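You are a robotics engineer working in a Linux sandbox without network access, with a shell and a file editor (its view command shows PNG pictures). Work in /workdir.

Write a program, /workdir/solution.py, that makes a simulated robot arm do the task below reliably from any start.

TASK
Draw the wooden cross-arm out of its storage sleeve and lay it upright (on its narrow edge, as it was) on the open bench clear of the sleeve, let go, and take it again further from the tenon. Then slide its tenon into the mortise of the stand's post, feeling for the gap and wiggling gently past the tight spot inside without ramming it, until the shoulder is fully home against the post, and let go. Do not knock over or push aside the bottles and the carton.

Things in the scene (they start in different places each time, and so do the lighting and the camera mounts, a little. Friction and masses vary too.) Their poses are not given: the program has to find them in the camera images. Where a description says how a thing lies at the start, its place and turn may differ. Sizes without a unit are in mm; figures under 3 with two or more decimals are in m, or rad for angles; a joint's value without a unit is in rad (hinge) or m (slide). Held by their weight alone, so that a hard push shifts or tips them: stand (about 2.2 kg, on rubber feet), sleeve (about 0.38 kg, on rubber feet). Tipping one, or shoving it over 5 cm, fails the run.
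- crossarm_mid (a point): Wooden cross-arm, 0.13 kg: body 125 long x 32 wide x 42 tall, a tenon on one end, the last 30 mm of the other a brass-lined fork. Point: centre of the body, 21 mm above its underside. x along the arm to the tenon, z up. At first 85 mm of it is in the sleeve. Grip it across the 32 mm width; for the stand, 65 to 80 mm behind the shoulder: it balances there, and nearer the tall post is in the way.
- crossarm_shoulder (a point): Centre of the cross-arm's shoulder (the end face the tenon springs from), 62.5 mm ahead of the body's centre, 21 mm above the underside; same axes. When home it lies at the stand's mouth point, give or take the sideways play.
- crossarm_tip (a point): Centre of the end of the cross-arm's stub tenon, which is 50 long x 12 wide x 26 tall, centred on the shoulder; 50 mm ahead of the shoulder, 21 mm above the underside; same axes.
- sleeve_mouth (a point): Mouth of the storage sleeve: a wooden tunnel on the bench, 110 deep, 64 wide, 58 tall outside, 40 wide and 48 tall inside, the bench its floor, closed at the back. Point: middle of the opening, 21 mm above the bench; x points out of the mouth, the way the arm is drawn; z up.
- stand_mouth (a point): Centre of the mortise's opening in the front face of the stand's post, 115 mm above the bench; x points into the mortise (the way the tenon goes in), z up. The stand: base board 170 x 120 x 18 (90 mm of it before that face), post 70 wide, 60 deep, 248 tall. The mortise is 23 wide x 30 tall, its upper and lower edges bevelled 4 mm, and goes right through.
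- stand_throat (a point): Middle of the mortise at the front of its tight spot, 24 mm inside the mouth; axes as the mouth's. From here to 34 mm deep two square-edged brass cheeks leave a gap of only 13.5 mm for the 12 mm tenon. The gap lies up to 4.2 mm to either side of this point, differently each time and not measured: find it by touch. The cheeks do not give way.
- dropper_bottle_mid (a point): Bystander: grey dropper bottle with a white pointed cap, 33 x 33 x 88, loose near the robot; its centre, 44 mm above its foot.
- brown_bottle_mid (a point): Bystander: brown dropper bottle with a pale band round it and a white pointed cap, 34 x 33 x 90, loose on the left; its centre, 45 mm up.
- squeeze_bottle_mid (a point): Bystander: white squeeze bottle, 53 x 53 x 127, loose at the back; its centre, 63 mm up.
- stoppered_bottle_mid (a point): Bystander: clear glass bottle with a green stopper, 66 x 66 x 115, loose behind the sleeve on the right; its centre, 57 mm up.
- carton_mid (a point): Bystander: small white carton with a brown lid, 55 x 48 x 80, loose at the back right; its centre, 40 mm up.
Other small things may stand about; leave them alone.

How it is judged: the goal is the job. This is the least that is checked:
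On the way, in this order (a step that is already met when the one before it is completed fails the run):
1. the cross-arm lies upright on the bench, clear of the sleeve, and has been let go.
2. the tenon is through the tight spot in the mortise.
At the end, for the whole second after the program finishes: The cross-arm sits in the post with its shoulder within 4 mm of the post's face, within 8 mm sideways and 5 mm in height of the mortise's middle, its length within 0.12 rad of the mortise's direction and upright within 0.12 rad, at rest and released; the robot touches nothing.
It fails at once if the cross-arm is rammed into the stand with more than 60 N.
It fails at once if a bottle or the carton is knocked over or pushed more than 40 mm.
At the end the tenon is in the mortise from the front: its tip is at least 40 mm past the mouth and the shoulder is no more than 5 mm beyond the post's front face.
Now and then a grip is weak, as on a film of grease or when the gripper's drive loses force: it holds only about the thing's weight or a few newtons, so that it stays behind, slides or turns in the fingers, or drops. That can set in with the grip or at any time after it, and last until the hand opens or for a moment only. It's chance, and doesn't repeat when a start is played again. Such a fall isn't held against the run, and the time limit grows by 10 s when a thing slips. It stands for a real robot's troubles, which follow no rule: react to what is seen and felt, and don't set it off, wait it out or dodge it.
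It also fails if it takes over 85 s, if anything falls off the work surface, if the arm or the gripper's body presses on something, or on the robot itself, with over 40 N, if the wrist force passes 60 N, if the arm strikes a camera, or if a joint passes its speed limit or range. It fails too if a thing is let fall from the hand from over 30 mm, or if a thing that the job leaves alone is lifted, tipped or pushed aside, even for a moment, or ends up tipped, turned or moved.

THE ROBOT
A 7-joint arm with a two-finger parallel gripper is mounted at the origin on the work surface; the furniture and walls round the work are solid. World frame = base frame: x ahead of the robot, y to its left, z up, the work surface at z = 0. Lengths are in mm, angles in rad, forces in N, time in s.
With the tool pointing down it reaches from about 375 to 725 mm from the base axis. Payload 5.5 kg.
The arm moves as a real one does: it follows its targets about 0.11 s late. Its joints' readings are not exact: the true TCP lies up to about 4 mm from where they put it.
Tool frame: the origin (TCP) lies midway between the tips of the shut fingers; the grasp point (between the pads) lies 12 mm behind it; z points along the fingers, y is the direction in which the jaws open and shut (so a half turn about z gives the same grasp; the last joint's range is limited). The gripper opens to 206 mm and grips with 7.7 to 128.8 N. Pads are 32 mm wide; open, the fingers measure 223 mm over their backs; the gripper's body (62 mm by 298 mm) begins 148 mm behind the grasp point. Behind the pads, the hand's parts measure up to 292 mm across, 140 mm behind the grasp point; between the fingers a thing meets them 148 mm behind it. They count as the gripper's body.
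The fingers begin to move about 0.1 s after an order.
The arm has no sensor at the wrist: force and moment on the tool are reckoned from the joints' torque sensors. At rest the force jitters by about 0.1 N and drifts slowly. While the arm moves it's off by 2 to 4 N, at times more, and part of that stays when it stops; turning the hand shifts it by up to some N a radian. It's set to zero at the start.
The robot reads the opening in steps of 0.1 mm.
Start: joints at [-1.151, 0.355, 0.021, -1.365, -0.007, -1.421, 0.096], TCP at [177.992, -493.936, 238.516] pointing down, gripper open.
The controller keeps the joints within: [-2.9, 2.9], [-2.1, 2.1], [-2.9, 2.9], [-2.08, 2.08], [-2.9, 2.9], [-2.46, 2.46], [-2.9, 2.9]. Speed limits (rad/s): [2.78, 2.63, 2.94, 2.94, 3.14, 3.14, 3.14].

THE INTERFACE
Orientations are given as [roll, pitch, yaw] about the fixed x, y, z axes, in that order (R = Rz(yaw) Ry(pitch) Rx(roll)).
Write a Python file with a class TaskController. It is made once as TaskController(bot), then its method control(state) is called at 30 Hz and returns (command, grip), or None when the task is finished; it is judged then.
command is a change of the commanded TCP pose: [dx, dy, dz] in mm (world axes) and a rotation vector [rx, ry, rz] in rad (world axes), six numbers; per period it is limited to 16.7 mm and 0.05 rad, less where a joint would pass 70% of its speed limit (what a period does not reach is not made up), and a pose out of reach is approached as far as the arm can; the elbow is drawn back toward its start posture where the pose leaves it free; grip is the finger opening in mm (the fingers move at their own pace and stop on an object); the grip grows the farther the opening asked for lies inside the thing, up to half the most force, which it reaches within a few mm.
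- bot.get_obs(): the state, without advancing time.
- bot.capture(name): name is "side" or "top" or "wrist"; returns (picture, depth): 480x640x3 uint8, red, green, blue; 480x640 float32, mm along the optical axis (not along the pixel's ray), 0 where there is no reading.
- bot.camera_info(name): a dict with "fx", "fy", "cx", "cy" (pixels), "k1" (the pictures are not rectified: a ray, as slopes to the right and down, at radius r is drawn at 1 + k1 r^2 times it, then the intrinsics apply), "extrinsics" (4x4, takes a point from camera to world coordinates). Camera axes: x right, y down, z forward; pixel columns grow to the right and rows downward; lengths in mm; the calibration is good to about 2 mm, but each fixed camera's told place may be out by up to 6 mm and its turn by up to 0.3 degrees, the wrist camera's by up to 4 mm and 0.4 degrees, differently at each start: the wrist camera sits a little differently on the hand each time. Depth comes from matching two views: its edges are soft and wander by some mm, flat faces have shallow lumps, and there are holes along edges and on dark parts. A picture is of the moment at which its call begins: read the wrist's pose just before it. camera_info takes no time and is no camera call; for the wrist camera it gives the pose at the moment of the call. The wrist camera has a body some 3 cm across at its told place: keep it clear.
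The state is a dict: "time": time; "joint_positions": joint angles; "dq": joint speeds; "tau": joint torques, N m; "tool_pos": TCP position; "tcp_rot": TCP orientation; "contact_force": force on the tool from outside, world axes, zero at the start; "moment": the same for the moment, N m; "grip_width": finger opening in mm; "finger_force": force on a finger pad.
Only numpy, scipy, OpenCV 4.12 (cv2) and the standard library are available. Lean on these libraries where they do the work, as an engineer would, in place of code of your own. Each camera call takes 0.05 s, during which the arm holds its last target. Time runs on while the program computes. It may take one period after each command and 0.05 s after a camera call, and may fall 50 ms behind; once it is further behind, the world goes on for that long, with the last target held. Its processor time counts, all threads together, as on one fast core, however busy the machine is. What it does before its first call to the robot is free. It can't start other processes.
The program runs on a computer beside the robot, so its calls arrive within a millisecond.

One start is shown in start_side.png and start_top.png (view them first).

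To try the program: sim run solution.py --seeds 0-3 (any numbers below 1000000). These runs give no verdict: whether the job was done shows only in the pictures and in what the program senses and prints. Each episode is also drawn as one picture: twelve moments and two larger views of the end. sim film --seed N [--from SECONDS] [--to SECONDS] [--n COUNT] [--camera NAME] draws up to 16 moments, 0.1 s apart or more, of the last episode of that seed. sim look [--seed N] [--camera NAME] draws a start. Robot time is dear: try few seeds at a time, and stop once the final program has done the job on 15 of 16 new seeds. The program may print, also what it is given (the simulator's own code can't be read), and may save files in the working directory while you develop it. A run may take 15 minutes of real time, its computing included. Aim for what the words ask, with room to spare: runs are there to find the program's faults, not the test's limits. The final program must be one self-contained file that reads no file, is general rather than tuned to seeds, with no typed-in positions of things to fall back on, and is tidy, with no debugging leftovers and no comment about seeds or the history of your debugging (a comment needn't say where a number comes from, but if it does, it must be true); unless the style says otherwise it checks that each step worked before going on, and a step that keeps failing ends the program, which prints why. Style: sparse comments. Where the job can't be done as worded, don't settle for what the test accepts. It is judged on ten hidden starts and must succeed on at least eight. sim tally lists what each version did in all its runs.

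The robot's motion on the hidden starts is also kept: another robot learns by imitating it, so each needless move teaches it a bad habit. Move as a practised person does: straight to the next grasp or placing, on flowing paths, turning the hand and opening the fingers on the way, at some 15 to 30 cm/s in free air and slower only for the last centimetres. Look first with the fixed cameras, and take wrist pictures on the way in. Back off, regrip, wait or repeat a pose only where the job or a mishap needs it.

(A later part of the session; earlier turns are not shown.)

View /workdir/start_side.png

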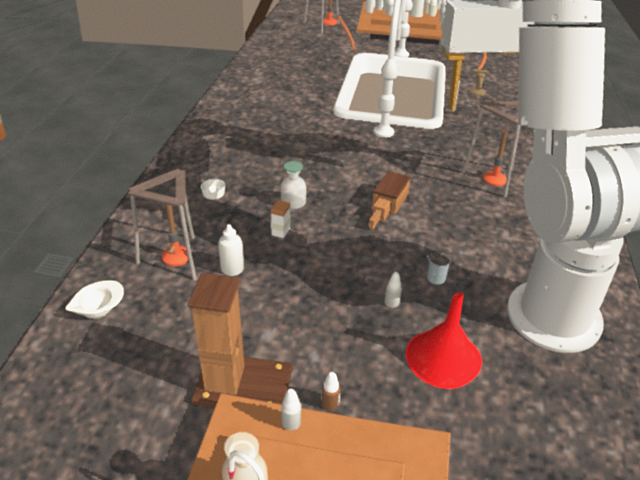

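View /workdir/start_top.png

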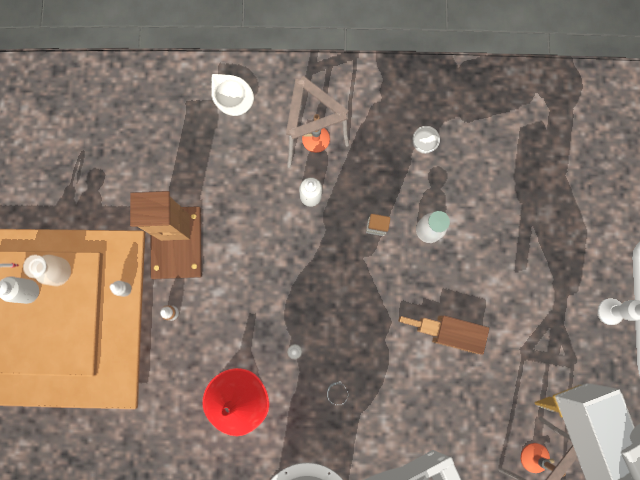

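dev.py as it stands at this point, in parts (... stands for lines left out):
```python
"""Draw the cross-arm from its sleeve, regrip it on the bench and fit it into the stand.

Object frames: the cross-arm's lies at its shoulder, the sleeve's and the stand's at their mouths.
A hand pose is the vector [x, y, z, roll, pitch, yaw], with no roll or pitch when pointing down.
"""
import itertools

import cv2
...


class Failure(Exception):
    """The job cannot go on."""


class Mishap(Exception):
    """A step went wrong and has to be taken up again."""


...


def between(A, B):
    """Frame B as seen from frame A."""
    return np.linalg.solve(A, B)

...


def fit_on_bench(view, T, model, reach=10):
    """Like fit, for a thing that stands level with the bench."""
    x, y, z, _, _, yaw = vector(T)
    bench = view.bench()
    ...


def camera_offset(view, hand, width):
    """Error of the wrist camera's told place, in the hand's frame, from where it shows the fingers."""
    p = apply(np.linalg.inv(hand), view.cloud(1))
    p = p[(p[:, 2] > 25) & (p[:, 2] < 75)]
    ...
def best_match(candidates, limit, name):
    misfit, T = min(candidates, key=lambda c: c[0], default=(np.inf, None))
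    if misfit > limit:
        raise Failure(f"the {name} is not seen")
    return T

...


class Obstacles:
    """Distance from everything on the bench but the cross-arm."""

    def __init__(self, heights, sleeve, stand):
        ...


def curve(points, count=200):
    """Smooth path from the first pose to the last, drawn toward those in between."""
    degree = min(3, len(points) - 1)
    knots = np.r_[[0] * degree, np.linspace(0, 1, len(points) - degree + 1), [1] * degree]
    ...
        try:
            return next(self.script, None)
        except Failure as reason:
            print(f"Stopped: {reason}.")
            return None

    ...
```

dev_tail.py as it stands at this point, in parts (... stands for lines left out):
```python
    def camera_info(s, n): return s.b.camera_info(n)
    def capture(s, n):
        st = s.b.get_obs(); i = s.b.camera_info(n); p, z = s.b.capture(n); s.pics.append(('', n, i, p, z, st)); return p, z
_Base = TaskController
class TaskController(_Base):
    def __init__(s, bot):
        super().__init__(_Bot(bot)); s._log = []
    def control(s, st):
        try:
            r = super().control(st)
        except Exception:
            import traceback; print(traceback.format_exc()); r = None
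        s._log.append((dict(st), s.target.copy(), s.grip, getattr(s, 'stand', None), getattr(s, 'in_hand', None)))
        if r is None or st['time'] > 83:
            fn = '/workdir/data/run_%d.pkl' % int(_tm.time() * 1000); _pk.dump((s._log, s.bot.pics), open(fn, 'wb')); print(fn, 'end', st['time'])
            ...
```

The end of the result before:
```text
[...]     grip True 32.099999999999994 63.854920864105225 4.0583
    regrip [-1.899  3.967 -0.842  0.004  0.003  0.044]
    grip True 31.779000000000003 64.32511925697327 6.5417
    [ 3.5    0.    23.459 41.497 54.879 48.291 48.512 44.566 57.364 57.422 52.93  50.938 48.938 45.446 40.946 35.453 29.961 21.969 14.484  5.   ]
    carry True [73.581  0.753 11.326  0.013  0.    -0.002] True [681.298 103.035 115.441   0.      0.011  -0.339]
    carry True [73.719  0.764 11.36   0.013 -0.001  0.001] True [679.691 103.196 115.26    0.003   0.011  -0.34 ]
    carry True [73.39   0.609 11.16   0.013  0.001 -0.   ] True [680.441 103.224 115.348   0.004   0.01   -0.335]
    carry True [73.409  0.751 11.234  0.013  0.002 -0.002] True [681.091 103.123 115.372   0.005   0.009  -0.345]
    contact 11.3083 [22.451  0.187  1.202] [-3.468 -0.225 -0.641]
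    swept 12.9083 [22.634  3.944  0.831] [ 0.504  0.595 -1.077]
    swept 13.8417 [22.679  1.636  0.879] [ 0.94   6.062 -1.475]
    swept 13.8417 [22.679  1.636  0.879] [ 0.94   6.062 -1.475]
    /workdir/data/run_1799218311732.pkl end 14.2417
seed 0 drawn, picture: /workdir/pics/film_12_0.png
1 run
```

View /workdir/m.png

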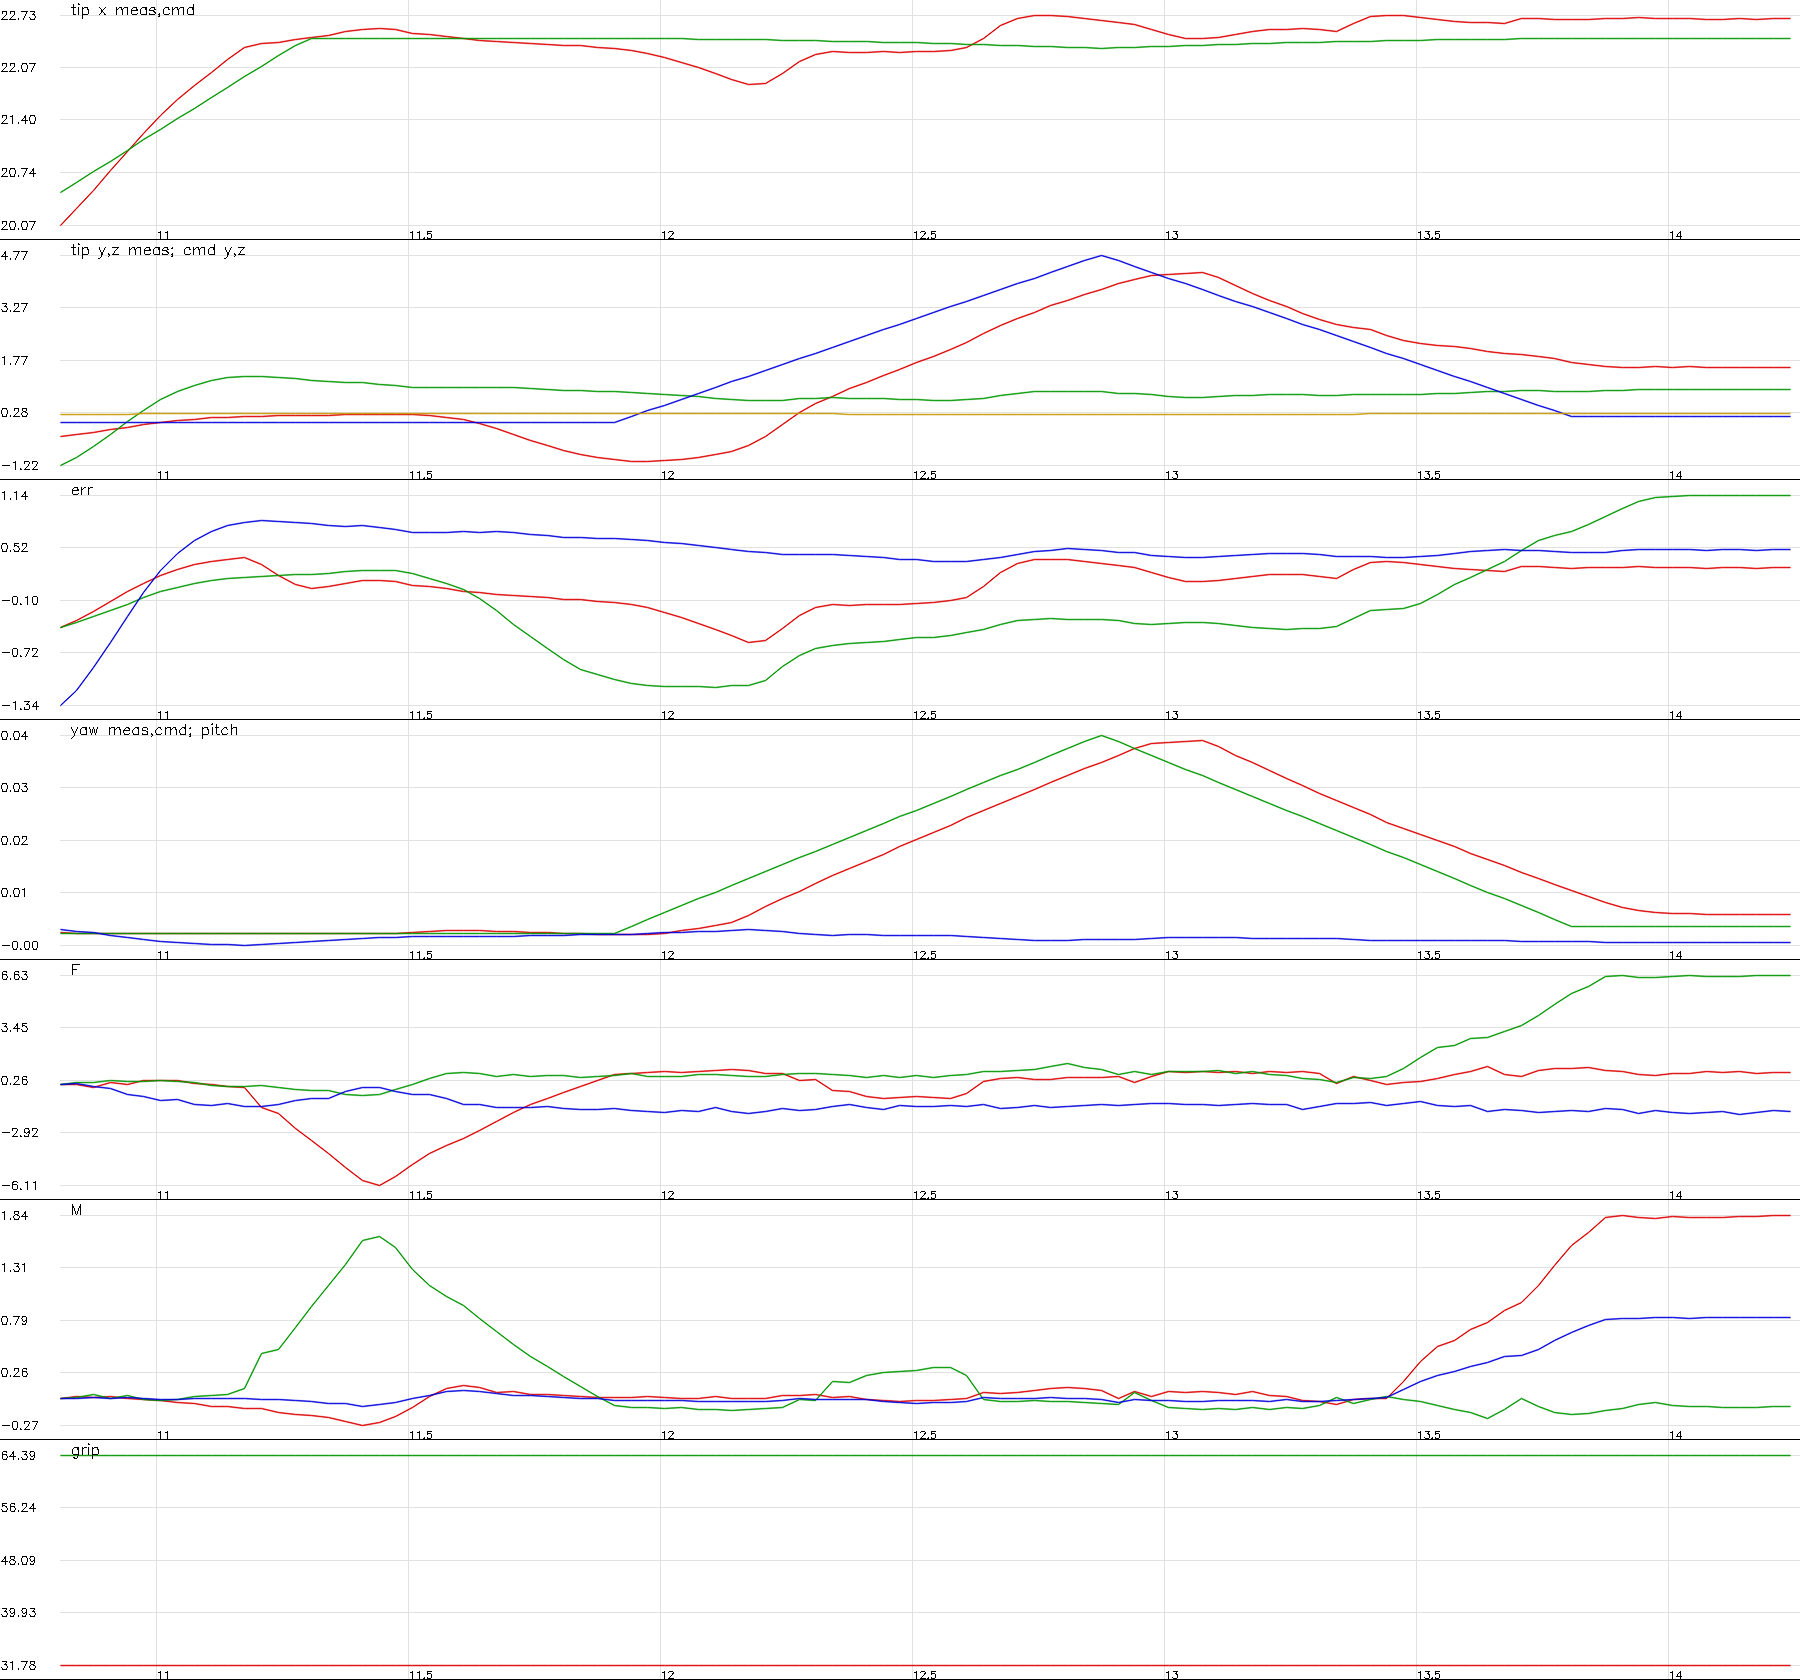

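```bash
cd /workdir; cat > solution.py <<'E'
"""Draw the cross-arm from its sleeve, regrip it on the bench and fit it into the stand.

Frames are 4x4 matrices in mm: the cross-arm's lies at its shoulder, the sleeve's and the stand's at
their mouths, the hand's at the TCP with z up the fingers and x toward the wrist camera.
A pose is the same as a vector [x, y, z, roll, pitch, yaw].
"""
from itertools import product

import cv2
import numpy as np
from scipy.interpolate import BSpline
from scipy.ndimage import correlate1d
from scipy.spatial.transform import Rotation
from scipy.stats import theilslopes

cv2.setNumThreads(1)

DT = 1 / 30
CELL, MAP_ORIGIN, MAP_SHAPE = 2.5, np.array([150.0, -650.0]), (300, 500)
TURN_RADIUS = 190.0  # mm of path that one radian of turning counts for
REACH = (390.0, 715.0)
MARGIN = 22.0

OPEN, SHUT = 60.0, 26.0
FRONT_GRIP, BALANCE_GRIP = 14.0, 72.0  # behind the shoulder
GRIP_HEIGHT = 11.0  # of the fingertips above the cross-arm's underside
DRAW_LIFT = 3.0
THROAT, HOME = 24.0, 50.0  # depths of the tenon's tip in the mortise
PRESS, SEAT = 3.5, 5.0  # N, on the cheeks and on the post's face
TRIES = 6


class Failure(Exception):
    """The job cannot go on."""


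class Mishap(Exception):
    """A step went wrong and has to be taken up again."""


# ---------------------------------------------------------------- geometry

def frame(x=0.0, y=0.0, z=0.0, roll=0.0, pitch=0.0, yaw=0.0):
    T = np.eye(4)
    T[:3, :3] = Rotation.from_euler("xyz", [roll, pitch, yaw]).as_matrix()
    T[:3, 3] = x, y, z
    return T


def vector(T, near_yaw=0.0):
    pose = np.r_[T[:3, 3], Rotation.from_matrix(T[:3, :3]).as_euler("xyz")]
    pose[5] = near_yaw + (pose[5] - near_yaw + np.pi) % (2 * np.pi) - np.pi
    return pose


def apply(T, points):
    return np.asarray(points) @ T[:3, :3].T + T[:3, 3]


def between(A, B):
    """Frame B as seen from frame A."""
    return np.linalg.solve(A, B)


def raised(pose, dz):
    return pose + [0, 0, dz, 0, 0, 0]


def forward(T):
    return np.r_[T[:2, 0], 0, 0, 0, 0]


def grid(xs, ys, z, step):
    axes = [np.linspace(a, b, int(np.ceil((b - a) / step)) + 1) for a, b in (xs, ys)]
    return np.array([(x, y, z) for x, y in product(*axes)], float)


def beyond(value, band):
    return value - np.clip(value, -band, band)


# ---------------------------------------------------------------- perception

class Model:
    """Upper faces (xs, ys, z) of a thing, and their edges (xs, ys, z, outward normal, drop)."""

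    def __init__(self, faces, edges):
        self.faces = np.vstack([grid(*face, 3.0) for face in faces])
        rows = np.array([np.r_[point, normal, 0, drop]
                         for xs, ys, z, normal, drop in edges for point in grid(xs, ys, z, 2.5)])
        self.edges, self.normals, self.drops = rows[:, :3], rows[:, 3:6], rows[:, 6]
        self.top = self.faces[:, 2].max()


def both_sides(xs, y, z, drop):
    return [(xs, (s * y, s * y), z, (0, s), drop) for s in (-1, 1)]


def arm_model(w, h, tenon_w, tenon_h):
    """The cross-arm by the half widths and half heights of its body and its tenon."""
    return Model(
        [((-90, -6), (6 - w, w - 6), h), ((8, 44), (4 - tenon_w, tenon_w - 4), tenon_h)],
        both_sides((-120, -5), w, h, 24) + both_sides((7, 46), tenon_w, tenon_h, 22)
        + [((0, 0), (3 - w, w - 3), h, (1, 0), h - tenon_h),
           ((50, 50), (3 - tenon_w, tenon_w - 3), tenon_h, (1, 0), 22)]
        + [((-125, -125), (y, y + 6), h, (-1, 0), 24) for y in (2 - w, w - 8)])


ARM, ARM_ON_SIDE = arm_model(16, 21, 6, 13), arm_model(21, 16, 13, 6)
SLEEVE = Model([((-100, -8), (-24, 24), 37)],
               both_sides((-105, -5), 32, 37, 30)
               + [((0, 0), (-28, 28), 37, (1, 0), 16), ((-110, -110), (-28, 28), 37, (-1, 0), 30)])
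BOARD = Model([((-82, -12), (-42, 42), -97)],
              both_sides((-84, 70), 60, -97, 18) + [((-90, -90), (-54, 54), -97, (-1, 0), 18)])


class View:
    """One depth picture with its camera's pose."""

    def __init__(self, info, depth, offset):
        self.depth, self.k1 = depth, info["k1"]
        self.focal, self.centre = np.array([info["fx"], info["fy"]]), np.array([info["cx"], info["cy"]])
        self.pose = np.array(info["extrinsics"], float)
        self.pose[:3, 3] -= offset

    def cloud(self, step):
        v, u = step * np.array(np.nonzero(self.depth[::step, ::step]))
        drawn = (np.c_[u, v] - self.centre) / self.focal
        r = np.linspace(0, 1.1, 100)
        stretch = 1 + self.k1 * r * r
        slope = drawn / np.interp(np.hypot(*drawn.T), r * stretch, stretch)[:, None]
        return apply(self.pose, np.c_[slope, np.ones(len(u))] * self.depth[v, u, None])

    def heights_toward(self, T, points):
        """Height in frame T of what the camera sees toward each point (NaN if nothing)."""
        to_camera = between(self.pose, T)
        p = apply(to_camera, points)
        slope = p[..., :2] / np.maximum(p[..., 2:], 1)
        r2 = np.sum(slope ** 2, axis=-1, keepdims=True)
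        pixel = np.rint(slope * (1 + self.k1 * r2) * self.focal + self.centre).astype(int)
        inside = np.clip(pixel, 0, np.array(self.depth.shape[::-1]) - 1)
        depth = self.depth[inside[..., 1], inside[..., 0]].astype(float)
        depth[(depth == 0) | np.any(pixel != inside, axis=-1) | (r2[..., 0] > 1.2)] = np.nan
        return apply(np.linalg.inv(to_camera), p * (depth / p[..., 2])[..., None])[..., 2]

    def bench(self):
        """Height and tilt with which this picture shows the bench."""
        p = self.cloud(6)
        p = p[np.abs(p[:, 2]) < 25]
        if len(p) < 200:
            return np.eye(4)
        A = np.c_[p[:, :2], np.ones(len(p))]
        c = np.array([0, 0, np.median(p[:, 2])])
        for tolerance in (10, 6, 4):
            near = np.abs(A @ c - p[:, 2]) < tolerance
            c = np.linalg.lstsq(A[near], p[near, 2], rcond=None)[0]
        return frame(z=c[2], roll=c[1], pitch=-c[0])


def robust_solve(A, b, scale):
    """Reweighted least squares; what the data leave open stays at zero."""
    weights = np.ones(len(b))
    for width in (4 * scale, 2 * scale, scale, scale):
        x = np.linalg.solve((A.T * weights) @ A + 0.05 * np.eye(A.shape[1]), (A.T * weights) @ b)
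        weights = 1 / (1 + ((A @ x - b) / width) ** 2) ** 2
    return x, np.abs(A @ x - b) < 2 * scale


def edge_offsets(view, T, model, reach):
    """How far outside each of the model's edge points the depth drops away (NaN if it does not)."""
    steps = np.arange(-reach - 4, reach + 4.1, 0.5)
    profiles = model.edges[:, None] + steps[:, None] * model.normals[:, None]
    height = view.heights_toward(T, profiles) - model.edges[:, 2:]
    level = -model.drops[:, None] / 2
    score = correlate1d(1.0 * (height > level) - (height <= level), [1] * 8 + [0] + [-1] * 8, mode="constant")
    score[correlate1d(1.0 * (height > 6), np.ones(21), mode="constant") > 0] = 0
    best = score.max(axis=1, keepdims=True)
    peak = score == best
    offset = (peak * steps).sum(axis=1) / peak.sum(axis=1)
    offset[(best[:, 0] < 11) | (peak.sum(axis=1) > 6)] = np.nan
    # Where a side face is in view, the level is crossed part of the way down that face.
    eye = between(T, view.pose)[:3, 3] - model.edges
    return offset + level[:, 0] * np.maximum(np.sum(eye * model.normals, axis=1), 0) / eye[:, 2]


def fit(view, T, model, reach=10, pitch=False, ends=3):
    """Refine frame T against a wrist picture. Returns it with its support, or T and 0."""
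    guess = T
    for reach, tolerance in ((reach, 12), (5, 5), (3, 3)):
        rise = view.heights_toward(T, model.faces) - model.faces[:, 2]
        on = np.abs(rise) < tolerance
        if on.sum() < 25:
            return guess, 0
        A = np.c_[np.ones(on.sum()), model.faces[on, 0] / 50 * pitch]
        (dz, tilt), _ = robust_solve(A, rise[on], 1.0)
        T = T @ frame(z=dz, pitch=-tilt / 50)

        offset = edge_offsets(view, T, model, reach)
        found = np.isfinite(offset)
        p, n = model.edges[found], model.normals[found]
        A = np.c_[n[:, :2], (p[:, 0] * n[:, 1] - p[:, 1] * n[:, 0]) / 50]
        (dx, dy, turn), good = robust_solve(A, offset[found], 1.2)
        T = T @ frame(dx, dy, yaw=turn / 50)
    if np.count_nonzero(n[good, 0]) < ends or np.count_nonzero(n[good, 1]) < 15 or good.mean() < 0.6:
        return guess, 0
    return T, good.sum()


def fit_level(view, T, model, reach=12):
    """Like fit, for a thing that stands level with the bench."""
    x, y, z, _, _, yaw = vector(T)
    level, support = fit(view, frame(x, y, z, *vector(view.bench())[3:]) @ frame(yaw=yaw), model, reach)
    return (level if support else T), support


def top_line(along, height):
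    """Height at zero and pitch of a straight ridge."""
    every = max(1, len(along) // 120)
    line = theilslopes(height[::every], along[::every], method="joint")
    return line.intercept, -np.arctan(line.slope)


def fit_held(view, hand, in_hand):
    """Where the cross-arm sits in the fingers, however it has slid or turned there."""
    x, y, _, _, _, yaw = vector(in_hand)
    p = apply(np.linalg.inv(hand), view.cloud(3))
    p = p[(np.abs(p[:, 1]) < 8) & (np.abs(p[:, 2] - 10) < 55)
          & (p[:, 0] > max(x - 90, -35)) & (p[:, 0] < x - 8)]
    if len(p) < 20:
        return in_hand, 0
    top, pitch = top_line(p[:, 0], p[:, 2])
    guess = frame(0, y, top, 0, pitch, yaw) @ frame(x, 0, -21)
    arm, support = fit(view, hand @ guess, ARM, 20, pitch=True, ends=0)
    return (between(hand, arm) if support else in_hand), support


def camera_error(view, hand, width):
    """Error of the wrist camera's told place, in the hand's frame, from where it shows the fingers."""
    p = apply(np.linalg.inv(hand), view.cloud(2))
    x, y, _ = p[(p[:, 2] > 25) & (p[:, 2] < 75)].T
    pads = [y[(np.abs(x - 2) < 8) & (np.abs(y - side * width / 2) < 8)] for side in (-1, 1)]
    if min(map(len, pads)) < 20:
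        return np.zeros(3)
    middle = (np.median(pads[0]) + np.median(pads[1])) / 2
    fronts = x[(np.abs(np.abs(y - middle) - width / 2 - 4.5) < 2.5) & (np.abs(x - 15) < 9)]
    return np.array([np.median(fronts) - 15 if len(fronts) > 20 else 0, middle, 0])


def cells(points):
    index = np.rint((points[..., :2] - MAP_ORIGIN) / CELL).astype(int)
    index = np.clip(index, 0, np.array(MAP_SHAPE) - 1)
    return index[..., 0], index[..., 1]


def height_map(points):
    heights = np.full(MAP_SHAPE, -99, np.float32)
    np.maximum.at(heights, cells(points), points[:, 2].astype(np.float32))
    heights[[0, -1]] = heights[:, [0, -1]] = 0
    heights = np.where(heights < -90, cv2.dilate(heights, np.ones((3, 3), np.uint8)), heights)
    return np.maximum(cv2.medianBlur(heights, 3), 0)


def height_at(heights, T, xs, ys):
    return np.median(heights[cells(apply(T, grid(xs, ys, 0, 4)))])


def slabs(heights, z, tolerance):
    """Flat tops at height z as (frame, length, width), each in its four turns."""
    mask = (np.abs(heights - z) < tolerance).astype(np.uint8)
    mask = cv2.morphologyEx(mask, cv2.MORPH_OPEN, cv2.getStructuringElement(cv2.MORPH_ELLIPSE, (7, 7)))
    for contour in cv2.findContours(mask, cv2.RETR_EXTERNAL, cv2.CHAIN_APPROX_NONE)[0]:
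        centre, size, angle = cv2.minAreaRect((contour[:, 0, ::-1] * CELL + MAP_ORIGIN).astype(np.float32))
        for k in range(4):
            yield frame(*centre, yaw=np.radians(angle + 90 * k)), size[k % 2], size[1 - k % 2]


def best_match(candidates, limit, name):
    misfit, T = min(candidates, key=lambda c: c[0], default=(np.inf, None))
    if misfit > limit:
        raise Failure(f"the {name} is not seen")
    return T


def find_sleeve(heights):
    return best_match([
        (abs(length - 110) + abs(width - 64) + abs(height_at(heights, T, (62, 88), (-9, 9)) - 42),
         T @ frame(55, 0, 21)) for T, length, width in slabs(heights, 58, 9)], 45, "sleeve")


def find_stand(heights):
    def board_misfit(T):
        return sum(abs(height_at(heights, T, (-110, -70), ys) - 18) for ys in ((-50, -20), (20, 50)))

    return best_match([(abs(depth - 60) + abs(width - 70) + 2 * board_misfit(T), T @ frame(-30, 0, 115))
                       for T, depth, width in slabs(heights, 248, 14)], 70, "stand")


def find_arm(view, obstacles):
    """Search a wrist picture, taken from above it, for the cross-arm. Returns (frame, model) or None."""
    p = view.cloud(2)
    p = p[(p[:, 2] > 15) & (p[:, 2] < 145)]
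    heights = height_map(p[obstacles.distance(p) > 8])
    mask = cv2.morphologyEx((heights > 15).astype(np.uint8), cv2.MORPH_OPEN, np.ones((3, 3), np.uint8))
    count, labels, stats, _ = cv2.connectedComponentsWithStats(mask)
    best, most = None, 35
    for label in sorted(range(1, count), key=lambda i: -stats[i, cv2.CC_STAT_AREA])[:2]:
        xy = np.argwhere(labels == label) * CELL + MAP_ORIGIN
        if len(xy) < 60:
            continue
        centre = xy.mean(axis=0)
        axis = np.linalg.svd(xy - centre, full_matrices=False)[2][0]
        for direction in (axis, -axis):
            along = (xy - centre) @ direction
            top, pitch = top_line(along, heights[labels == label])
            ridge = frame(*centre, top, 0, pitch, np.arctan2(direction[1], direction[0]))
            for model, shoulder in product((ARM, ARM_ON_SIDE), (along.max() - 50, along.min() + 125)):
                T, support = fit(view, ridge @ frame(shoulder, 0, -model.top), model, 14, pitch=True)
                if support > most:
                    best, most = (T, model), support
    return best


# ---------------------------------------------------------------- planning

ARM_POINTS = np.vstack([grid((-125, 0), (-16, 16), -21, 16), grid((12, 50), (-6, 6), -13, 12)])
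HAND_POINTS = np.vstack([grid((-16, 16), (-40, 40), 0, 20),  # fingertips
                         grid((-31, 31), (-149, 149), 152, 31),  # gripper's body
                         grid((57, 87), (4, 34), 240, 30)])  # wrist camera


class Obstacles:
    """Distance from everything on the bench but the cross-arm."""

    def __init__(self, heights, sleeve, stand):
        # Higher things are the robot itself; the allowance is for pointed caps, which read low.
        heights = np.where((heights > 12) & (heights < 275), heights + 15, 0).astype(np.float32)
        for T, xs, ys, z in ((sleeve, (-124, 104), (-46, 46), 0), (sleeve, (-110, 0), (-32, 32), 58),
                             (stand, (-104, 94), (-74, 74), 0), (stand, (-90, 80), (-60, 60), 18),
                             (stand, (0, 60), (-35, 35), 248)):
            corners = apply(T, [(xs[i], ys[j], 0) for i, j in ((0, 0), (0, 1), (1, 1), (1, 0))])
            cv2.fillConvexPoly(heights, np.column_stack(cells(corners)[::-1]).astype(np.int32), z)
        self.tops = np.r_[20, 40:160:10, 175, 200, 225, 250, 290].astype(np.float32)
        self.layers = np.stack([
            cv2.distanceTransform((heights <= below).astype(np.uint8), cv2.DIST_L2, 5).clip(0, 200) * CELL
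            for below in np.r_[0, self.tops[:-1]]], axis=-1)

    def distance(self, points):
        above = np.maximum(points[..., 2:] - self.tops, 0)
        return np.sqrt((self.layers[cells(points)] ** 2 + above ** 2).min(axis=-1))

    def shortfall(self, poses, points):
        """Summed lack of room and of reach over hand poses, for points that move with the hand."""
        poses = np.atleast_2d(poses)
        turns = Rotation.from_euler("xyz", poses[:, 3:]).as_matrix()
        room = self.distance(points @ turns.transpose(0, 2, 1) + poses[:, None, :3]).min(axis=1)
        radius = np.hypot(poses[:, 0], poses[:, 1])
        return np.sum(np.maximum(MARGIN - room, 0) ** 2) / 4 + 5 * np.abs(radius - np.clip(radius, *REACH)).sum()


def curve(points, count=120):
    """Smooth path from the first pose to the last, drawn toward those in between."""
    degree = min(3, len(points) - 1)
    knots = np.r_[[0] * degree, np.linspace(0, 1, len(points) - degree + 1), [1] * degree]
    return BSpline(knots, np.array(points), degree)(np.linspace(0, 1, count))


def arc_steps(path):
    return np.linalg.norm(np.diff(path, axis=0) * np.repeat([1, TURN_RADIUS], 3), axis=1) + 1e-6


def cheapest(paths, penalty):
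    """The path for which length plus penalty is least."""
    best, least = None, np.inf
    for length, path in sorted(((arc_steps(p).sum(), p) for p in paths), key=lambda c: c[0]):
        if length >= least:
            break
        cost = length + penalty(path)
        if cost < least:
            best, least = path, cost
    return best


def schedule(path, speed, end_speed, accel=650.0, brake=380.0):
    """One pose per period along the path, each with the length of path that is left."""
    ds = arc_steps(path)
    s = np.r_[0, np.cumsum(ds)]
    heading = np.diff(path[:, :3], axis=0) / ds[:, None]
    bend = np.linalg.norm(np.diff(heading, axis=0), axis=1) / np.maximum(ds[1:], 0.5)
    v = np.r_[0, np.minimum(speed, np.sqrt(accel / (bend + 1e-9))), end_speed]
    for i in range(len(ds)):
        v[i + 1] = min(v[i + 1], np.sqrt(v[i] ** 2 + 2 * accel * ds[i]))
    for i in reversed(range(len(ds))):
        v[i] = min(v[i], np.sqrt(v[i + 1] ** 2 + 2 * brake * ds[i]))
    t = np.r_[0, np.cumsum(2 * ds / (v[1:] + v[:-1]))]
    along = np.interp(np.linspace(0, t[-1], int(np.ceil(t[-1] / DT)) + 1)[1:], t, s)
    return zip(np.column_stack([np.interp(along, s, c) for c in path.T]), s[-1] - along)


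# ---------------------------------------------------------------- control

class TaskController:
    def __init__(self, bot):
        self.bot = bot
        self.state = self.target = None
        self.sleeve = self.stand = self.arm = self.in_hand = None
        self.heights = self.obstacles = None
        self.grip = OPEN
        self.camera_error = np.zeros(3)
        self.mean_force = np.zeros(3)
        self.weak_for = 0.0
        self.drawn = False
        self.script = self.job()

    def control(self, state):
        self.state = state
        self.mean_force += 0.1 * (state["contact_force"] - self.mean_force)
        try:
            return next(self.script, None)
        except Failure as reason:
            print(f"Stopped: {reason}.")
            return None

    def job(self):
        self.survey()
        for _ in range(TRIES):
            try:
                if not self.drawn:
                    yield from self.take(FRONT_GRIP)
                    yield from self.draw()
                yield from self.take(self.free_grip())
                if self.in_mortise():
                    yield from self.level()
                else:
                    yield from self.carry()
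                yield from self.insert()
                yield from self.leave()
                print("Done: the cross-arm is home in the post.")
                return
            except Mishap as mishap:
                trouble = str(mishap)
                print(f"Recovering: {trouble}.")
                yield from self.recover()
        raise Failure(f"no success in {TRIES} tries; in the last {trouble}")

    # ---- sensing

    def hand(self):
        return frame(*self.state["tool_pos"], *self.state["tcp_rot"]) @ frame(roll=np.pi)

    def look(self, name="wrist"):
        self.state = self.bot.get_obs()
        offset = self.hand()[:3, :3] @ self.camera_error if name == "wrist" else 0
        return View(self.bot.camera_info(name), self.bot.capture(name)[1], offset)

    def survey(self):
        self.target = vector(self.hand())
        top = self.look("top")
        self.heights = height_map(apply(np.linalg.inv(top.bench()), top.cloud(1)))
        self.sleeve, self.stand = find_sleeve(self.heights), find_stand(self.heights)
        self.arm = self.sleeve @ frame(40)
        self.obstacles = Obstacles(self.heights, self.sleeve, self.stand)
        self.camera_error = camera_error(self.look(), self.hand(), self.state["grip_width"])

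    def tip(self):
        """Pose of the tenon's tip in the stand's frame."""
        arm = self.arm if self.in_hand is None else self.hand() @ self.in_hand
        return vector(between(self.stand, arm @ frame(50)))

    def in_mortise(self):
        depth, y, z = self.tip()[:3]
        return depth > 12 and abs(y) < 12 and abs(z) < 12

    def holding(self):
        return self.in_hand is not None and self.state["grip_width"] > (SHUT + 32) / 2

    def check_held(self):
        if not self.holding():
            raise Mishap("the cross-arm left the fingers")

    def check_firm(self):
        self.check_held()
        self.weak_for = self.weak_for + DT if self.state["finger_force"] < 30 else 0.0
        if self.weak_for > 0.3:
            raise Mishap("the grip is weak")

    def track_held(self, view):
        """Update the cross-arm's place in the fingers; returns how far its tip has moved there."""
        before = self.in_hand
        self.in_hand, support = fit_held(view, self.hand(), before)
        if not support:
            raise Mishap("the cross-arm is not seen in the fingers")
        return np.linalg.norm(apply(self.in_hand, (50, 0, 0)) - apply(before, (50, 0, 0)))

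    def check_balanced(self):
        x, _, z, _, pitch, _ = vector(self.in_hand)
        if not 65 <= x <= 80 or z < -2 or abs(pitch) > 0.1:
            raise Mishap("the cross-arm sits badly in the fingers")

    # ---- moving

    def step(self, pose):
        turn = Rotation.from_euler("xyz", pose[3:]) * Rotation.from_euler("xyz", self.target[3:]).inv()
        shift, turn = pose[:3] - self.target[:3], turn.as_rotvec()
        share = 1 / max(1, np.linalg.norm(shift) / 16, np.linalg.norm(turn) / 0.049)
        self.target = self.target + share * (pose - self.target)
        return share * np.r_[shift, turn], self.grip

    def follow(self, path, speed, end_speed=0.0, looks=(), aim=None, check=None):
        """Move along a path. At each of looks (mm of path left) aim() may name a better goal."""
        wanted, easing, shift = np.zeros((3, 6))
        for pose, left in schedule(path, speed, end_speed):
            if check:
                check()
            if np.linalg.norm(self.state["contact_force"] - self.mean_force) > 18:
                yield from self.yield_to_contact()
                raise Mishap("the hand met something")
            if any(mark >= left for mark in looks):
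                looks = [mark for mark in looks if mark < left]
                goal = aim()
                if goal is not None:
                    wanted = goal - path[-1]
            easing += 0.35 * (wanted - easing)
            shift += 0.35 * (easing - shift)
            yield self.step(pose + shift)
        while not end_speed and arc_steps([shift, wanted])[0] > 0.3:
            shift += 0.35 * (wanted - shift)
            yield self.step(path[-1] + shift)

    def yield_to_contact(self):
        push = self.state["contact_force"] - self.mean_force
        pose = vector(self.hand(), self.target[5]) + np.r_[3 * push / np.linalg.norm(push), 0, 0, 0]
        for _ in range(6):
            yield self.step(pose)

    def wait(self, done, limit):
        deadline = self.state["time"] + limit
        while not done() and self.state["time"] < deadline:
            yield self.step(self.target)
        return done()

    def arrive(self, tolerance, limit=0.5):
        yield from self.wait(lambda: np.linalg.norm(self.state["tool_pos"] - self.target[:3]) < tolerance, limit)

    def release(self):
        if self.in_hand is not None:
            self.arm, self.in_hand = self.hand() @ self.in_hand, None
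        self.grip = OPEN
        if not (yield from self.wait(lambda: self.state["grip_width"] > 44, 1.5)):
            raise Failure("the fingers do not open")

    def hand_pose(self, T):
        pose = vector(T, self.target[5])
        pose[3] = 0
        return pose

    def grasp_pose(self, behind):
        pose = vector(self.arm @ frame(-behind, 0, GRIP_HEIGHT - 21), np.arctan2(self.arm[1, 3], self.arm[0, 3]))
        pose[3] = 0
        if abs(pose[4]) < 0.04 and pose[2] < GRIP_HEIGHT + 8:
            pose[2], pose[4] = GRIP_HEIGHT, 0
        return pose

    def tip_pose(self, depth, y=0.0, z=0.0, pitch=0.0, yaw=0.0):
        """Hand pose that puts the tenon's tip at a pose in the stand's frame."""
        tip, in_hand = self.stand @ frame(depth, y, z, 0, pitch, yaw), self.in_hand @ frame(50)
        pose = self.hand_pose(tip @ np.linalg.inv(in_hand))
        pose[:3] += tip[:3, 3] - apply(frame(*pose), in_hand[:3, 3])
        return pose

    def loaded_points(self):
        return np.vstack([HAND_POINTS, apply(self.in_hand, ARM_POINTS)])

    def laying_pose(self, arm, gap):
        """Hand pose that holds the cross-arm level, a gap above the bench, at the given place."""
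        x, y, _, _, _, yaw = vector(arm)
        return self.hand_pose(frame(x, y, 21 + gap, yaw=yaw) @ np.linalg.inv(self.in_hand))

    def laying_shortfall(self, pose):
        regrip = frame(*pose) @ self.in_hand @ frame(-BALANCE_GRIP, 0, GRIP_HEIGHT - 21)
        return (self.obstacles.shortfall(pose, self.loaded_points())
                + self.obstacles.shortfall(vector(regrip), HAND_POINTS))

    # ---- the steps

    def free_grip(self):
        """The balance grip, unless the hand has no room there."""
        return min((BALANCE_GRIP, 78, 105, 40, FRONT_GRIP), key=lambda behind: (
            self.obstacles.shortfall(self.grasp_pose(behind), HAND_POINTS) + abs(behind - BALANCE_GRIP)))

    def take(self, behind):
        seen = []

        def aim():
            view = self.look()
            if not self.drawn:
                sleeve, support = fit_level(view, self.sleeve, SLEEVE, 14)
                if support and not seen:
                    self.arm, self.sleeve = sleeve @ between(self.sleeve, self.arm), sleeve
            if abs(vector(self.arm)[4]) < 0.04 and not self.in_mortise():
                self.arm, support = fit_level(view, self.arm, ARM)
            else:
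                self.arm, support = fit(view, self.arm, ARM, pitch=True, ends=0)
            if support:
                seen.append(True)
            return self.grasp_pose(behind)

        def check():
            if not seen and between(self.arm, self.hand())[2, 3] < 70:
                raise Mishap("the cross-arm is not where it was expected")

        start, goal = self.target, self.grasp_pose(behind)
        if between(self.arm, self.hand())[2, 3] < 21:
            yield from self.follow(curve([start, goal]), 150)
        else:
            span = goal - start
            far = np.hypot(*span[:2]) > 150
            over = raised(goal, (40 if far else 0) - span[2]) - [0, 0, 0, 0, 0, 0.08 * span[5]]
            via = [raised(start + 0.1 * span * [1, 1, 0, 0, 0, 0.3], 40), over] if far else []
            path = curve([start, *via, raised(goal, min(130, -span[2])), raised(goal, 50), goal])
            yield from self.follow(path, 300, looks=(230, 125), aim=aim, check=check)
        yield from self.arrive(3.5)
        self.grip = SHUT
        gripped = yield from self.wait(lambda: self.state["finger_force"] > 30, 0.7)
        x, _, z, _, pitch, _ = vector(between(self.hand(), self.arm))
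        if goal[2] == GRIP_HEIGHT:
            z, pitch = 21 - self.state["tool_pos"][2], 0
        self.in_hand, self.weak_for = frame(x, 0, z, pitch=pitch), 0.0
        if not gripped or abs(self.state["grip_width"] - 32) > 2:
            raise Mishap("the fingers did not get a firm grip")

    def draw(self):
        def aim():
            nominal = self.in_hand
            self.track_held(self.look())
            if self.in_hand[0, 3] < nominal[0, 3] - 5:
                raise Mishap("the cross-arm stays behind in the sleeve")
            self.in_hand = nominal

        def penalty(path):
            front = self.loaded_points()
            front = front[(front[:, 0] > -40) | (front[:, 2] > 50)]
            return self.obstacles.shortfall(path[::4], front) + 4 * self.laying_shortfall(path[-1])

        axis, start = forward(self.sleeve), self.target
        shoulder = between(self.sleeve, self.hand() @ self.in_hand)[0, 3]
        lifted = raised(start, DRAW_LIFT)
        out = lifted + max(132 - shoulder, 8) * axis
        drawn_arm = frame(*out) @ self.in_hand

        def onward(ahead, aside, turn):
            arm = drawn_arm @ frame(ahead - 125, aside, yaw=turn) @ frame(125)
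            goal = self.laying_pose(arm, 0.3)
            return curve([out, out + 0.4 * ahead * axis, raised(goal, DRAW_LIFT), goal], 24)

        paths = [onward(42, 0, 0)]
        if penalty(paths[0]) > 0:
            paths += [onward(*c) for c in product((30, 42), (0, -35, 35, -70, 70), np.linspace(-0.8, 0.8, 7))]
        rest = cheapest(paths, penalty)
        path = np.vstack([curve([start, lifted + 2 * axis, lifted + 6 * axis, out], 60), rest[1:]])
        yield from self.follow(path, 170, looks=(arc_steps(rest).sum() + 35,), aim=aim, check=self.check_held)
        yield from self.arrive(2.0)
        yield from self.release()

        self.arm, support = fit_level(self.look(), self.arm, ARM, 16)
        if not support or not self.clear_of_sleeve():
            raise Mishap("the cross-arm does not lie upright and clear of the sleeve")
        self.drawn = True

    def clear_of_sleeve(self):
        x, y, _ = apply(between(self.sleeve, self.arm), ARM_POINTS).T
        return np.hypot(beyond(x + 55, 55), beyond(y, 32)).min() > 20

    def carry(self):
        entry, seen = -14.0, []

        def aim():
            view = self.look()
            self.track_held(view)
            self.check_balanced()
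            self.stand, support = fit_level(view, self.stand, BOARD, 14)
            if support:
                seen.append(True)
            return self.tip_pose(entry)

        start, goal, axis = self.target, self.tip_pose(entry), forward(self.stand)

        def route(rise, back, pull, turned):
            lined_up = raised(goal - back * axis, 20 + rise)
            up = raised(start, max(0.8 * (lined_up[2] - start[2]), 20))
            middle = (start + lined_up) / 2 - pull * axis
            middle[2], middle[5] = lined_up[2] + 5, start[5] + turned * (goal[5] - start[5])
            return curve([start, up, middle, lined_up, raised(goal - 22 * axis, 2), goal], 96)

        points = self.loaded_points()
        path = cheapest([route(*c) for c in product((0, 30, 60), (45, 85), (0, 50, 100), (0.6, 0.9))],
                        lambda path: self.obstacles.shortfall(path[2:-12:4], points))
        length = arc_steps(path).sum()
        yield from self.follow(path, 270, 30, (length - 45, 190, 105, 35), aim, self.check_firm)
        if not seen:
            raise Mishap("the wrist camera does not find the stand")

    def level(self):
        """Raise the cross-arm that hangs by its tenon into line with the mortise."""
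        self.track_held(self.look())
        depth, y, _, _, _, yaw = self.tip()
        yield from self.follow(curve([self.target, self.tip_pose(depth, y, yaw=yaw)]), 60, check=self.check_firm)
        yield from self.arrive(1.5)

    def insert(self):
        """Slide the tenon in under a light push, wiggling it sideways where the cheeks stop it."""
        goal = vector(between(self.stand, frame(*self.target) @ self.in_hand @ frame(50)))
        goal[3:5] = 0
        lever = self.in_hand[0, 3] + 50
        rest = force = self.stand[:3, :3].T @ self.state["contact_force"]
        cheeks, side, turns, speed, seated = None, 1, 0, 30.0 * (goal[0] < 0), 0
        checks = [-9, THROAT + 3.5, THROAT + 12]
        deadline = self.state["time"] + 18
        while seated < 4:
            self.check_firm()
            if self.weak_for and not checks[:1] == [-np.inf]:
                checks.insert(0, -np.inf)
            depth, y, z = self.tip()[:3]
            if checks and depth > checks[0] and not self.weak_for:
                checks = [mark for mark in checks if mark > depth]
                slid = self.track_held(self.look())
                if slid > 2.5 and depth > 0:
                    raise Mishap("the cross-arm slid in the fingers")
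                self.check_balanced()
            if self.state["time"] > deadline or turns > 4 or depth > HOME + 6:
                raise Mishap("the tenon does not go home")

            force = force + 0.6 * (self.stand[:3, :3].T @ self.state["contact_force"] - force)
            if cheeks is None and depth < THROAT - 5 and np.linalg.norm(force - rest) < 2.5 or depth < -4:
                rest = rest + 0.2 * (force - rest)
            push, lateral, vertical = (force - rest) * [-1, 1, 1]
            if push > 25:
                yield from self.yield_to_contact()
                raise Mishap("the tenon met something")
            if cheeks is None and push > 2 and abs(depth - THROAT) < 4.5:
                cheeks = depth
            home = HOME if cheeks is None else cheeks + HOME - THROAT
            through = depth > (THROAT + 2.5 if cheeks is None else cheeks + 1.2)

            if through:
                limit = np.interp(depth - home, (-24, -19, -10, -4.5), (5, 18, 18, 4.5))
            else:
                limit = np.interp(depth, (6, THROAT - 4.5), (30, 4.5))
            if depth < 0:
                limit *= np.interp(max(abs(y) - 1, abs(z)), (1.5, 3.5), (1, np.interp(depth, (-10, -5), (1, 0))))
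            allowed = SEAT + 1 if through else PRESS
            speed = min(speed + 100 * DT, limit * np.clip(1.4 * (1 - push / allowed), -0.5, 1))
            goal[0] += speed * DT

            sideways = 1.5 * beyond(lateral, 0.8 if through else 2.5)
            if cheeks is not None and not through:
                if side * y > 5.5 or side * lateral < -4 and push > 2:
                    side, turns = -side, turns + 1
                sideways += side * np.interp(push, (0.8, 2.2), (0, 5))
                goal[5] += sideways * DT / lever
            elif depth > THROAT + 3:
                goal[5] -= np.clip(goal[5], -0.035 * DT, 0.035 * DT)
            goal[1] += np.clip(sideways, -6, 6) * DT
            goal[2] = np.clip(goal[2] + np.clip(1.2 * beyond(vertical, 2), -6, 6) * DT, -5, 5)
            if not through and cheeks is None and abs(vertical) < 2:
                goal[1:3] -= 0.15 * goal[1:3] * (depth < 0)

            seated = seated + 1 if depth > home - 3.5 and push > SEAT - 1 + 0.6 * abs(lateral) else 0
            yield self.step(self.tip_pose(*goal[:3], yaw=goal[5]))

    def leave(self):
        yield from self.release()
        away = raised(self.target, 70) - 25 * forward(self.stand)
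        yield from self.follow(curve([self.target, raised(self.target, 45), away]), 220)
        view = self.look()
        self.stand, _ = fit_level(view, self.stand, BOARD)
        self.arm, support = fit(view, self.arm, ARM, 14, pitch=True)
        gap, y, z, _, pitch, yaw = vector(between(self.stand, self.arm))
        print("final", support, gap, y, z, pitch, yaw)
        if not support or gap < -5 or abs(y) > 7 or abs(z) > 5 or max(abs(pitch), abs(yaw)) > 0.12:
            raise Mishap("the cross-arm does not sit home")

    # ---- after a mishap

    def recover(self):
        """End with the hand open and the cross-arm at rest in a known place."""
        if self.holding():
            self.in_hand, _ = fit_held(self.look(), self.hand(), self.in_hand)
            try:
                yield from self.put_down()
            except Mishap as mishap:
                print(f"Recovering: {mishap}.")
        lost = self.in_hand is None or not self.holding()
        yield from self.release()
        if not lost:
            yield from self.wait(lambda: self.state["grip_width"] > OPEN - 2, 0.4)
            self.arm, support = fit(self.look(), self.arm, ARM, 16, pitch=True, ends=3 * (not self.in_mortise()))
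            _, y, z, _, _, yaw = vector(between(self.arm, self.hand()))
            lost = not support or abs(y) > 8 or abs(yaw) > 0.15 or z > 15
        if lost:
            yield from self.search()
        self.drawn = self.clear_of_sleeve()

    def put_down(self):
        arm = self.hand() @ self.in_hand
        if self.in_mortise():
            depth, y, _, _, _, yaw = self.tip()
            resting = self.tip_pose(depth - 1, y, 1.5, -3.2 / (depth - 4), yaw)
            yield from self.follow(curve([self.target, resting]), 60, check=self.check_held)
        elif apply(arm, ARM_POINTS)[:, 2].min() > 10:
            def aim():
                self.in_hand, _ = fit_held(self.look(), self.hand(), self.in_hand)
                return self.laying_pose(place, 1.0)

            start, points = self.target, self.loaded_points()
            back = start - np.clip(self.tip()[0] + 40, 0, 60) * forward(self.stand) * (abs(self.tip()[1]) < 50)

            def route(ahead, aside, turn):
                goal = self.laying_pose(arm @ frame(ahead - 60, aside, yaw=turn) @ frame(60), 1.0)
                return curve([start, back, raised(goal, max(start[2] - goal[2], 30)), raised(goal, 25), goal], 48)

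            path = cheapest(
                [route(*c) for c in product((0, -50, -100, -150), (0, -50, 50, -100, 100), (0, -0.6, 0.6))],
                lambda path: self.obstacles.shortfall(path[6::4], points) + 4 * self.laying_shortfall(path[-1]))
            place = frame(*path[-1]) @ self.in_hand
            yield from self.follow(path, 180, looks=(45,), aim=aim, check=self.check_held)
        else:
            return
        yield from self.arrive(2.0)

    def search(self):
        """Rise and look for the cross-arm, from further back if it is not in view."""
        start = self.target
        for back, height in ((40, 190), (130, 260)):
            pose = np.r_[start[:2], height, 0, 0, start[5]] - back * forward(frame(*start))
            pose[:2] *= np.clip(np.hypot(*pose[:2]), *REACH) / np.hypot(*pose[:2])
            up = raised(self.target, max(0.8 * (height - self.target[2]), 0))
            try:
                yield from self.follow(curve([self.target, up, pose]), 250)
            except Mishap as mishap:
                raise Failure(mishap)
            view = self.look()
            self.stand, _ = fit_level(view, self.stand, BOARD)
            self.obstacles = Obstacles(self.heights, self.sleeve, self.stand)
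            found = find_arm(view, self.obstacles)
            if found:
                self.arm, model = found
                if model is ARM_ON_SIDE:
                    raise Failure("the cross-arm has fallen on its side")
                return
        raise Failure("the cross-arm is not to be found")
E
cat > mk.sh <<'E'
cat solution.py dev_tail.py > dev.py
E
python3 - <<'E'
s=open('dev_tail.py').read()
s=s.replace("""getattr(s, 'stand', None), getattr(s, 'in_hand', None)))""","""s.stand, s.in_hand if s.in_hand is not None else s._ih, s.arm, s.sleeve)); s._ih = s._log[-1][4]""").replace("s._log = []","s._log = []; s._ih = np.eye(4)")
s=s.replace("_Base = TaskController","""_Base = TaskController
def _wrap(name):
    f = getattr(_Base, name)
    def g(s, *a):
        print('  > %s %s t=%.2f' % (name, a, s.state['time']), 'ih', None if s.in_hand is None else vector(s.in_hand), 'tip', s.tip())
        return (yield from f(s, *a))
    setattr(_Base, name, g)
for _n in 'take draw carry level insert leave recover put_down search'.split(): _wrap(_n)""")
open('dev_tail.py','w').write(s)
E
sh mk.sh; sim run dev.py --seeds 0-1
```

```text
seed 0: ran (20.12 s, 0.16 s of it while the program computed)
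  peaks (forces smoothed over 0.04 s; joint_speed as a share of its limit): {'wrist_N': 9.68, 'joint_speed': 0.43}
  printed:
      > take (14.0,) t=0.21 ih None tip [-115.794 -246.911  -94.       0.       0.       1.885]
      > draw () t=4.33 ih [14.417  0.     9.565  0.     0.     0.   ] tip [-122.177 -252.263  -93.986    0.002   -0.       1.838]
      > take (72.0,) t=6.41 ih None tip [-47.282 -99.214 -92.382   0.011   0.      1.6  ]
      > carry () t=7.46 ih [73.526  0.     9.478  0.     0.     0.   ] tip [-46.65  -99.194 -93.849   0.     -0.001   1.598]
      > insert () t=10.03 ih [73.126  0.242 11.024  0.    -0.     0.001] tip [-18.882   3.691   2.515   0.001  -0.002   0.002]
      > leave () t=17.77 ih [72.002  0.028 -0.729 -0.001  0.088 -0.007] tip [51.877  2.614 -0.189 -0.006  0.001 -0.   ]
    final 111 -4.172909328061236 2.0840009769244814 -2.8991207755046675 -0.10320208881492032 -0.010790340145849786
    Done: the cross-arm is home in the post.
    /workdir/data/run_1799218783558.pkl end 18.775
seed 1: ran (17.74 s, 0.31 s of it while the program computed)
  peaks (forces smoothed over 0.04 s; joint_speed as a share of its limit): {'wrist_N': 6.09, 'joint_speed': 0.36}
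  printed:
      > take (14.0,) t=0.27 ih None tip [-301.104 -368.396  -94.       0.       0.       1.03 ]
      > draw () t=4.05 ih [13.796  0.     9.789  0.     0.     0.   ] tip [-299.393 -370.799  -93.935    0.003   -0.001    1.027]
      > take (72.0,) t=5.83 ih None tip [-236.341 -268.802  -93.721    0.005   -0.001    1.047]
      > carry () t=6.88 ih [74.412  0.     9.548  0.     0.     0.   ] tip [-236.458 -268.733  -93.869   -0.      -0.001    1.043]
      > insert () t=9.55 ih [74.572  0.023  9.777  0.     0.002 -0.005] tip [-17.852   3.535   2.574  -0.001  -0.003   0.005]
      > leave () t=15.30 ih [74.136 -0.137  9.669  0.     0.001 -0.004] tip [48.9   -0.317 -0.014 -0.004  0.001 -0.   ]
    final 113 -3.747343849979881 -1.2875561681688177 -2.569167467382886 -0.10570002142721302 -0.008347738219665501
    Done: the cross-arm is home in the post.
    /workdir/data/run_1799218778662.pkl end 16.3
seed 0 drawn, picture: /workdir/pics/film_14_0.png
seed 1 drawn, picture: /workdir/pics/film_14_1.png
2 run
```

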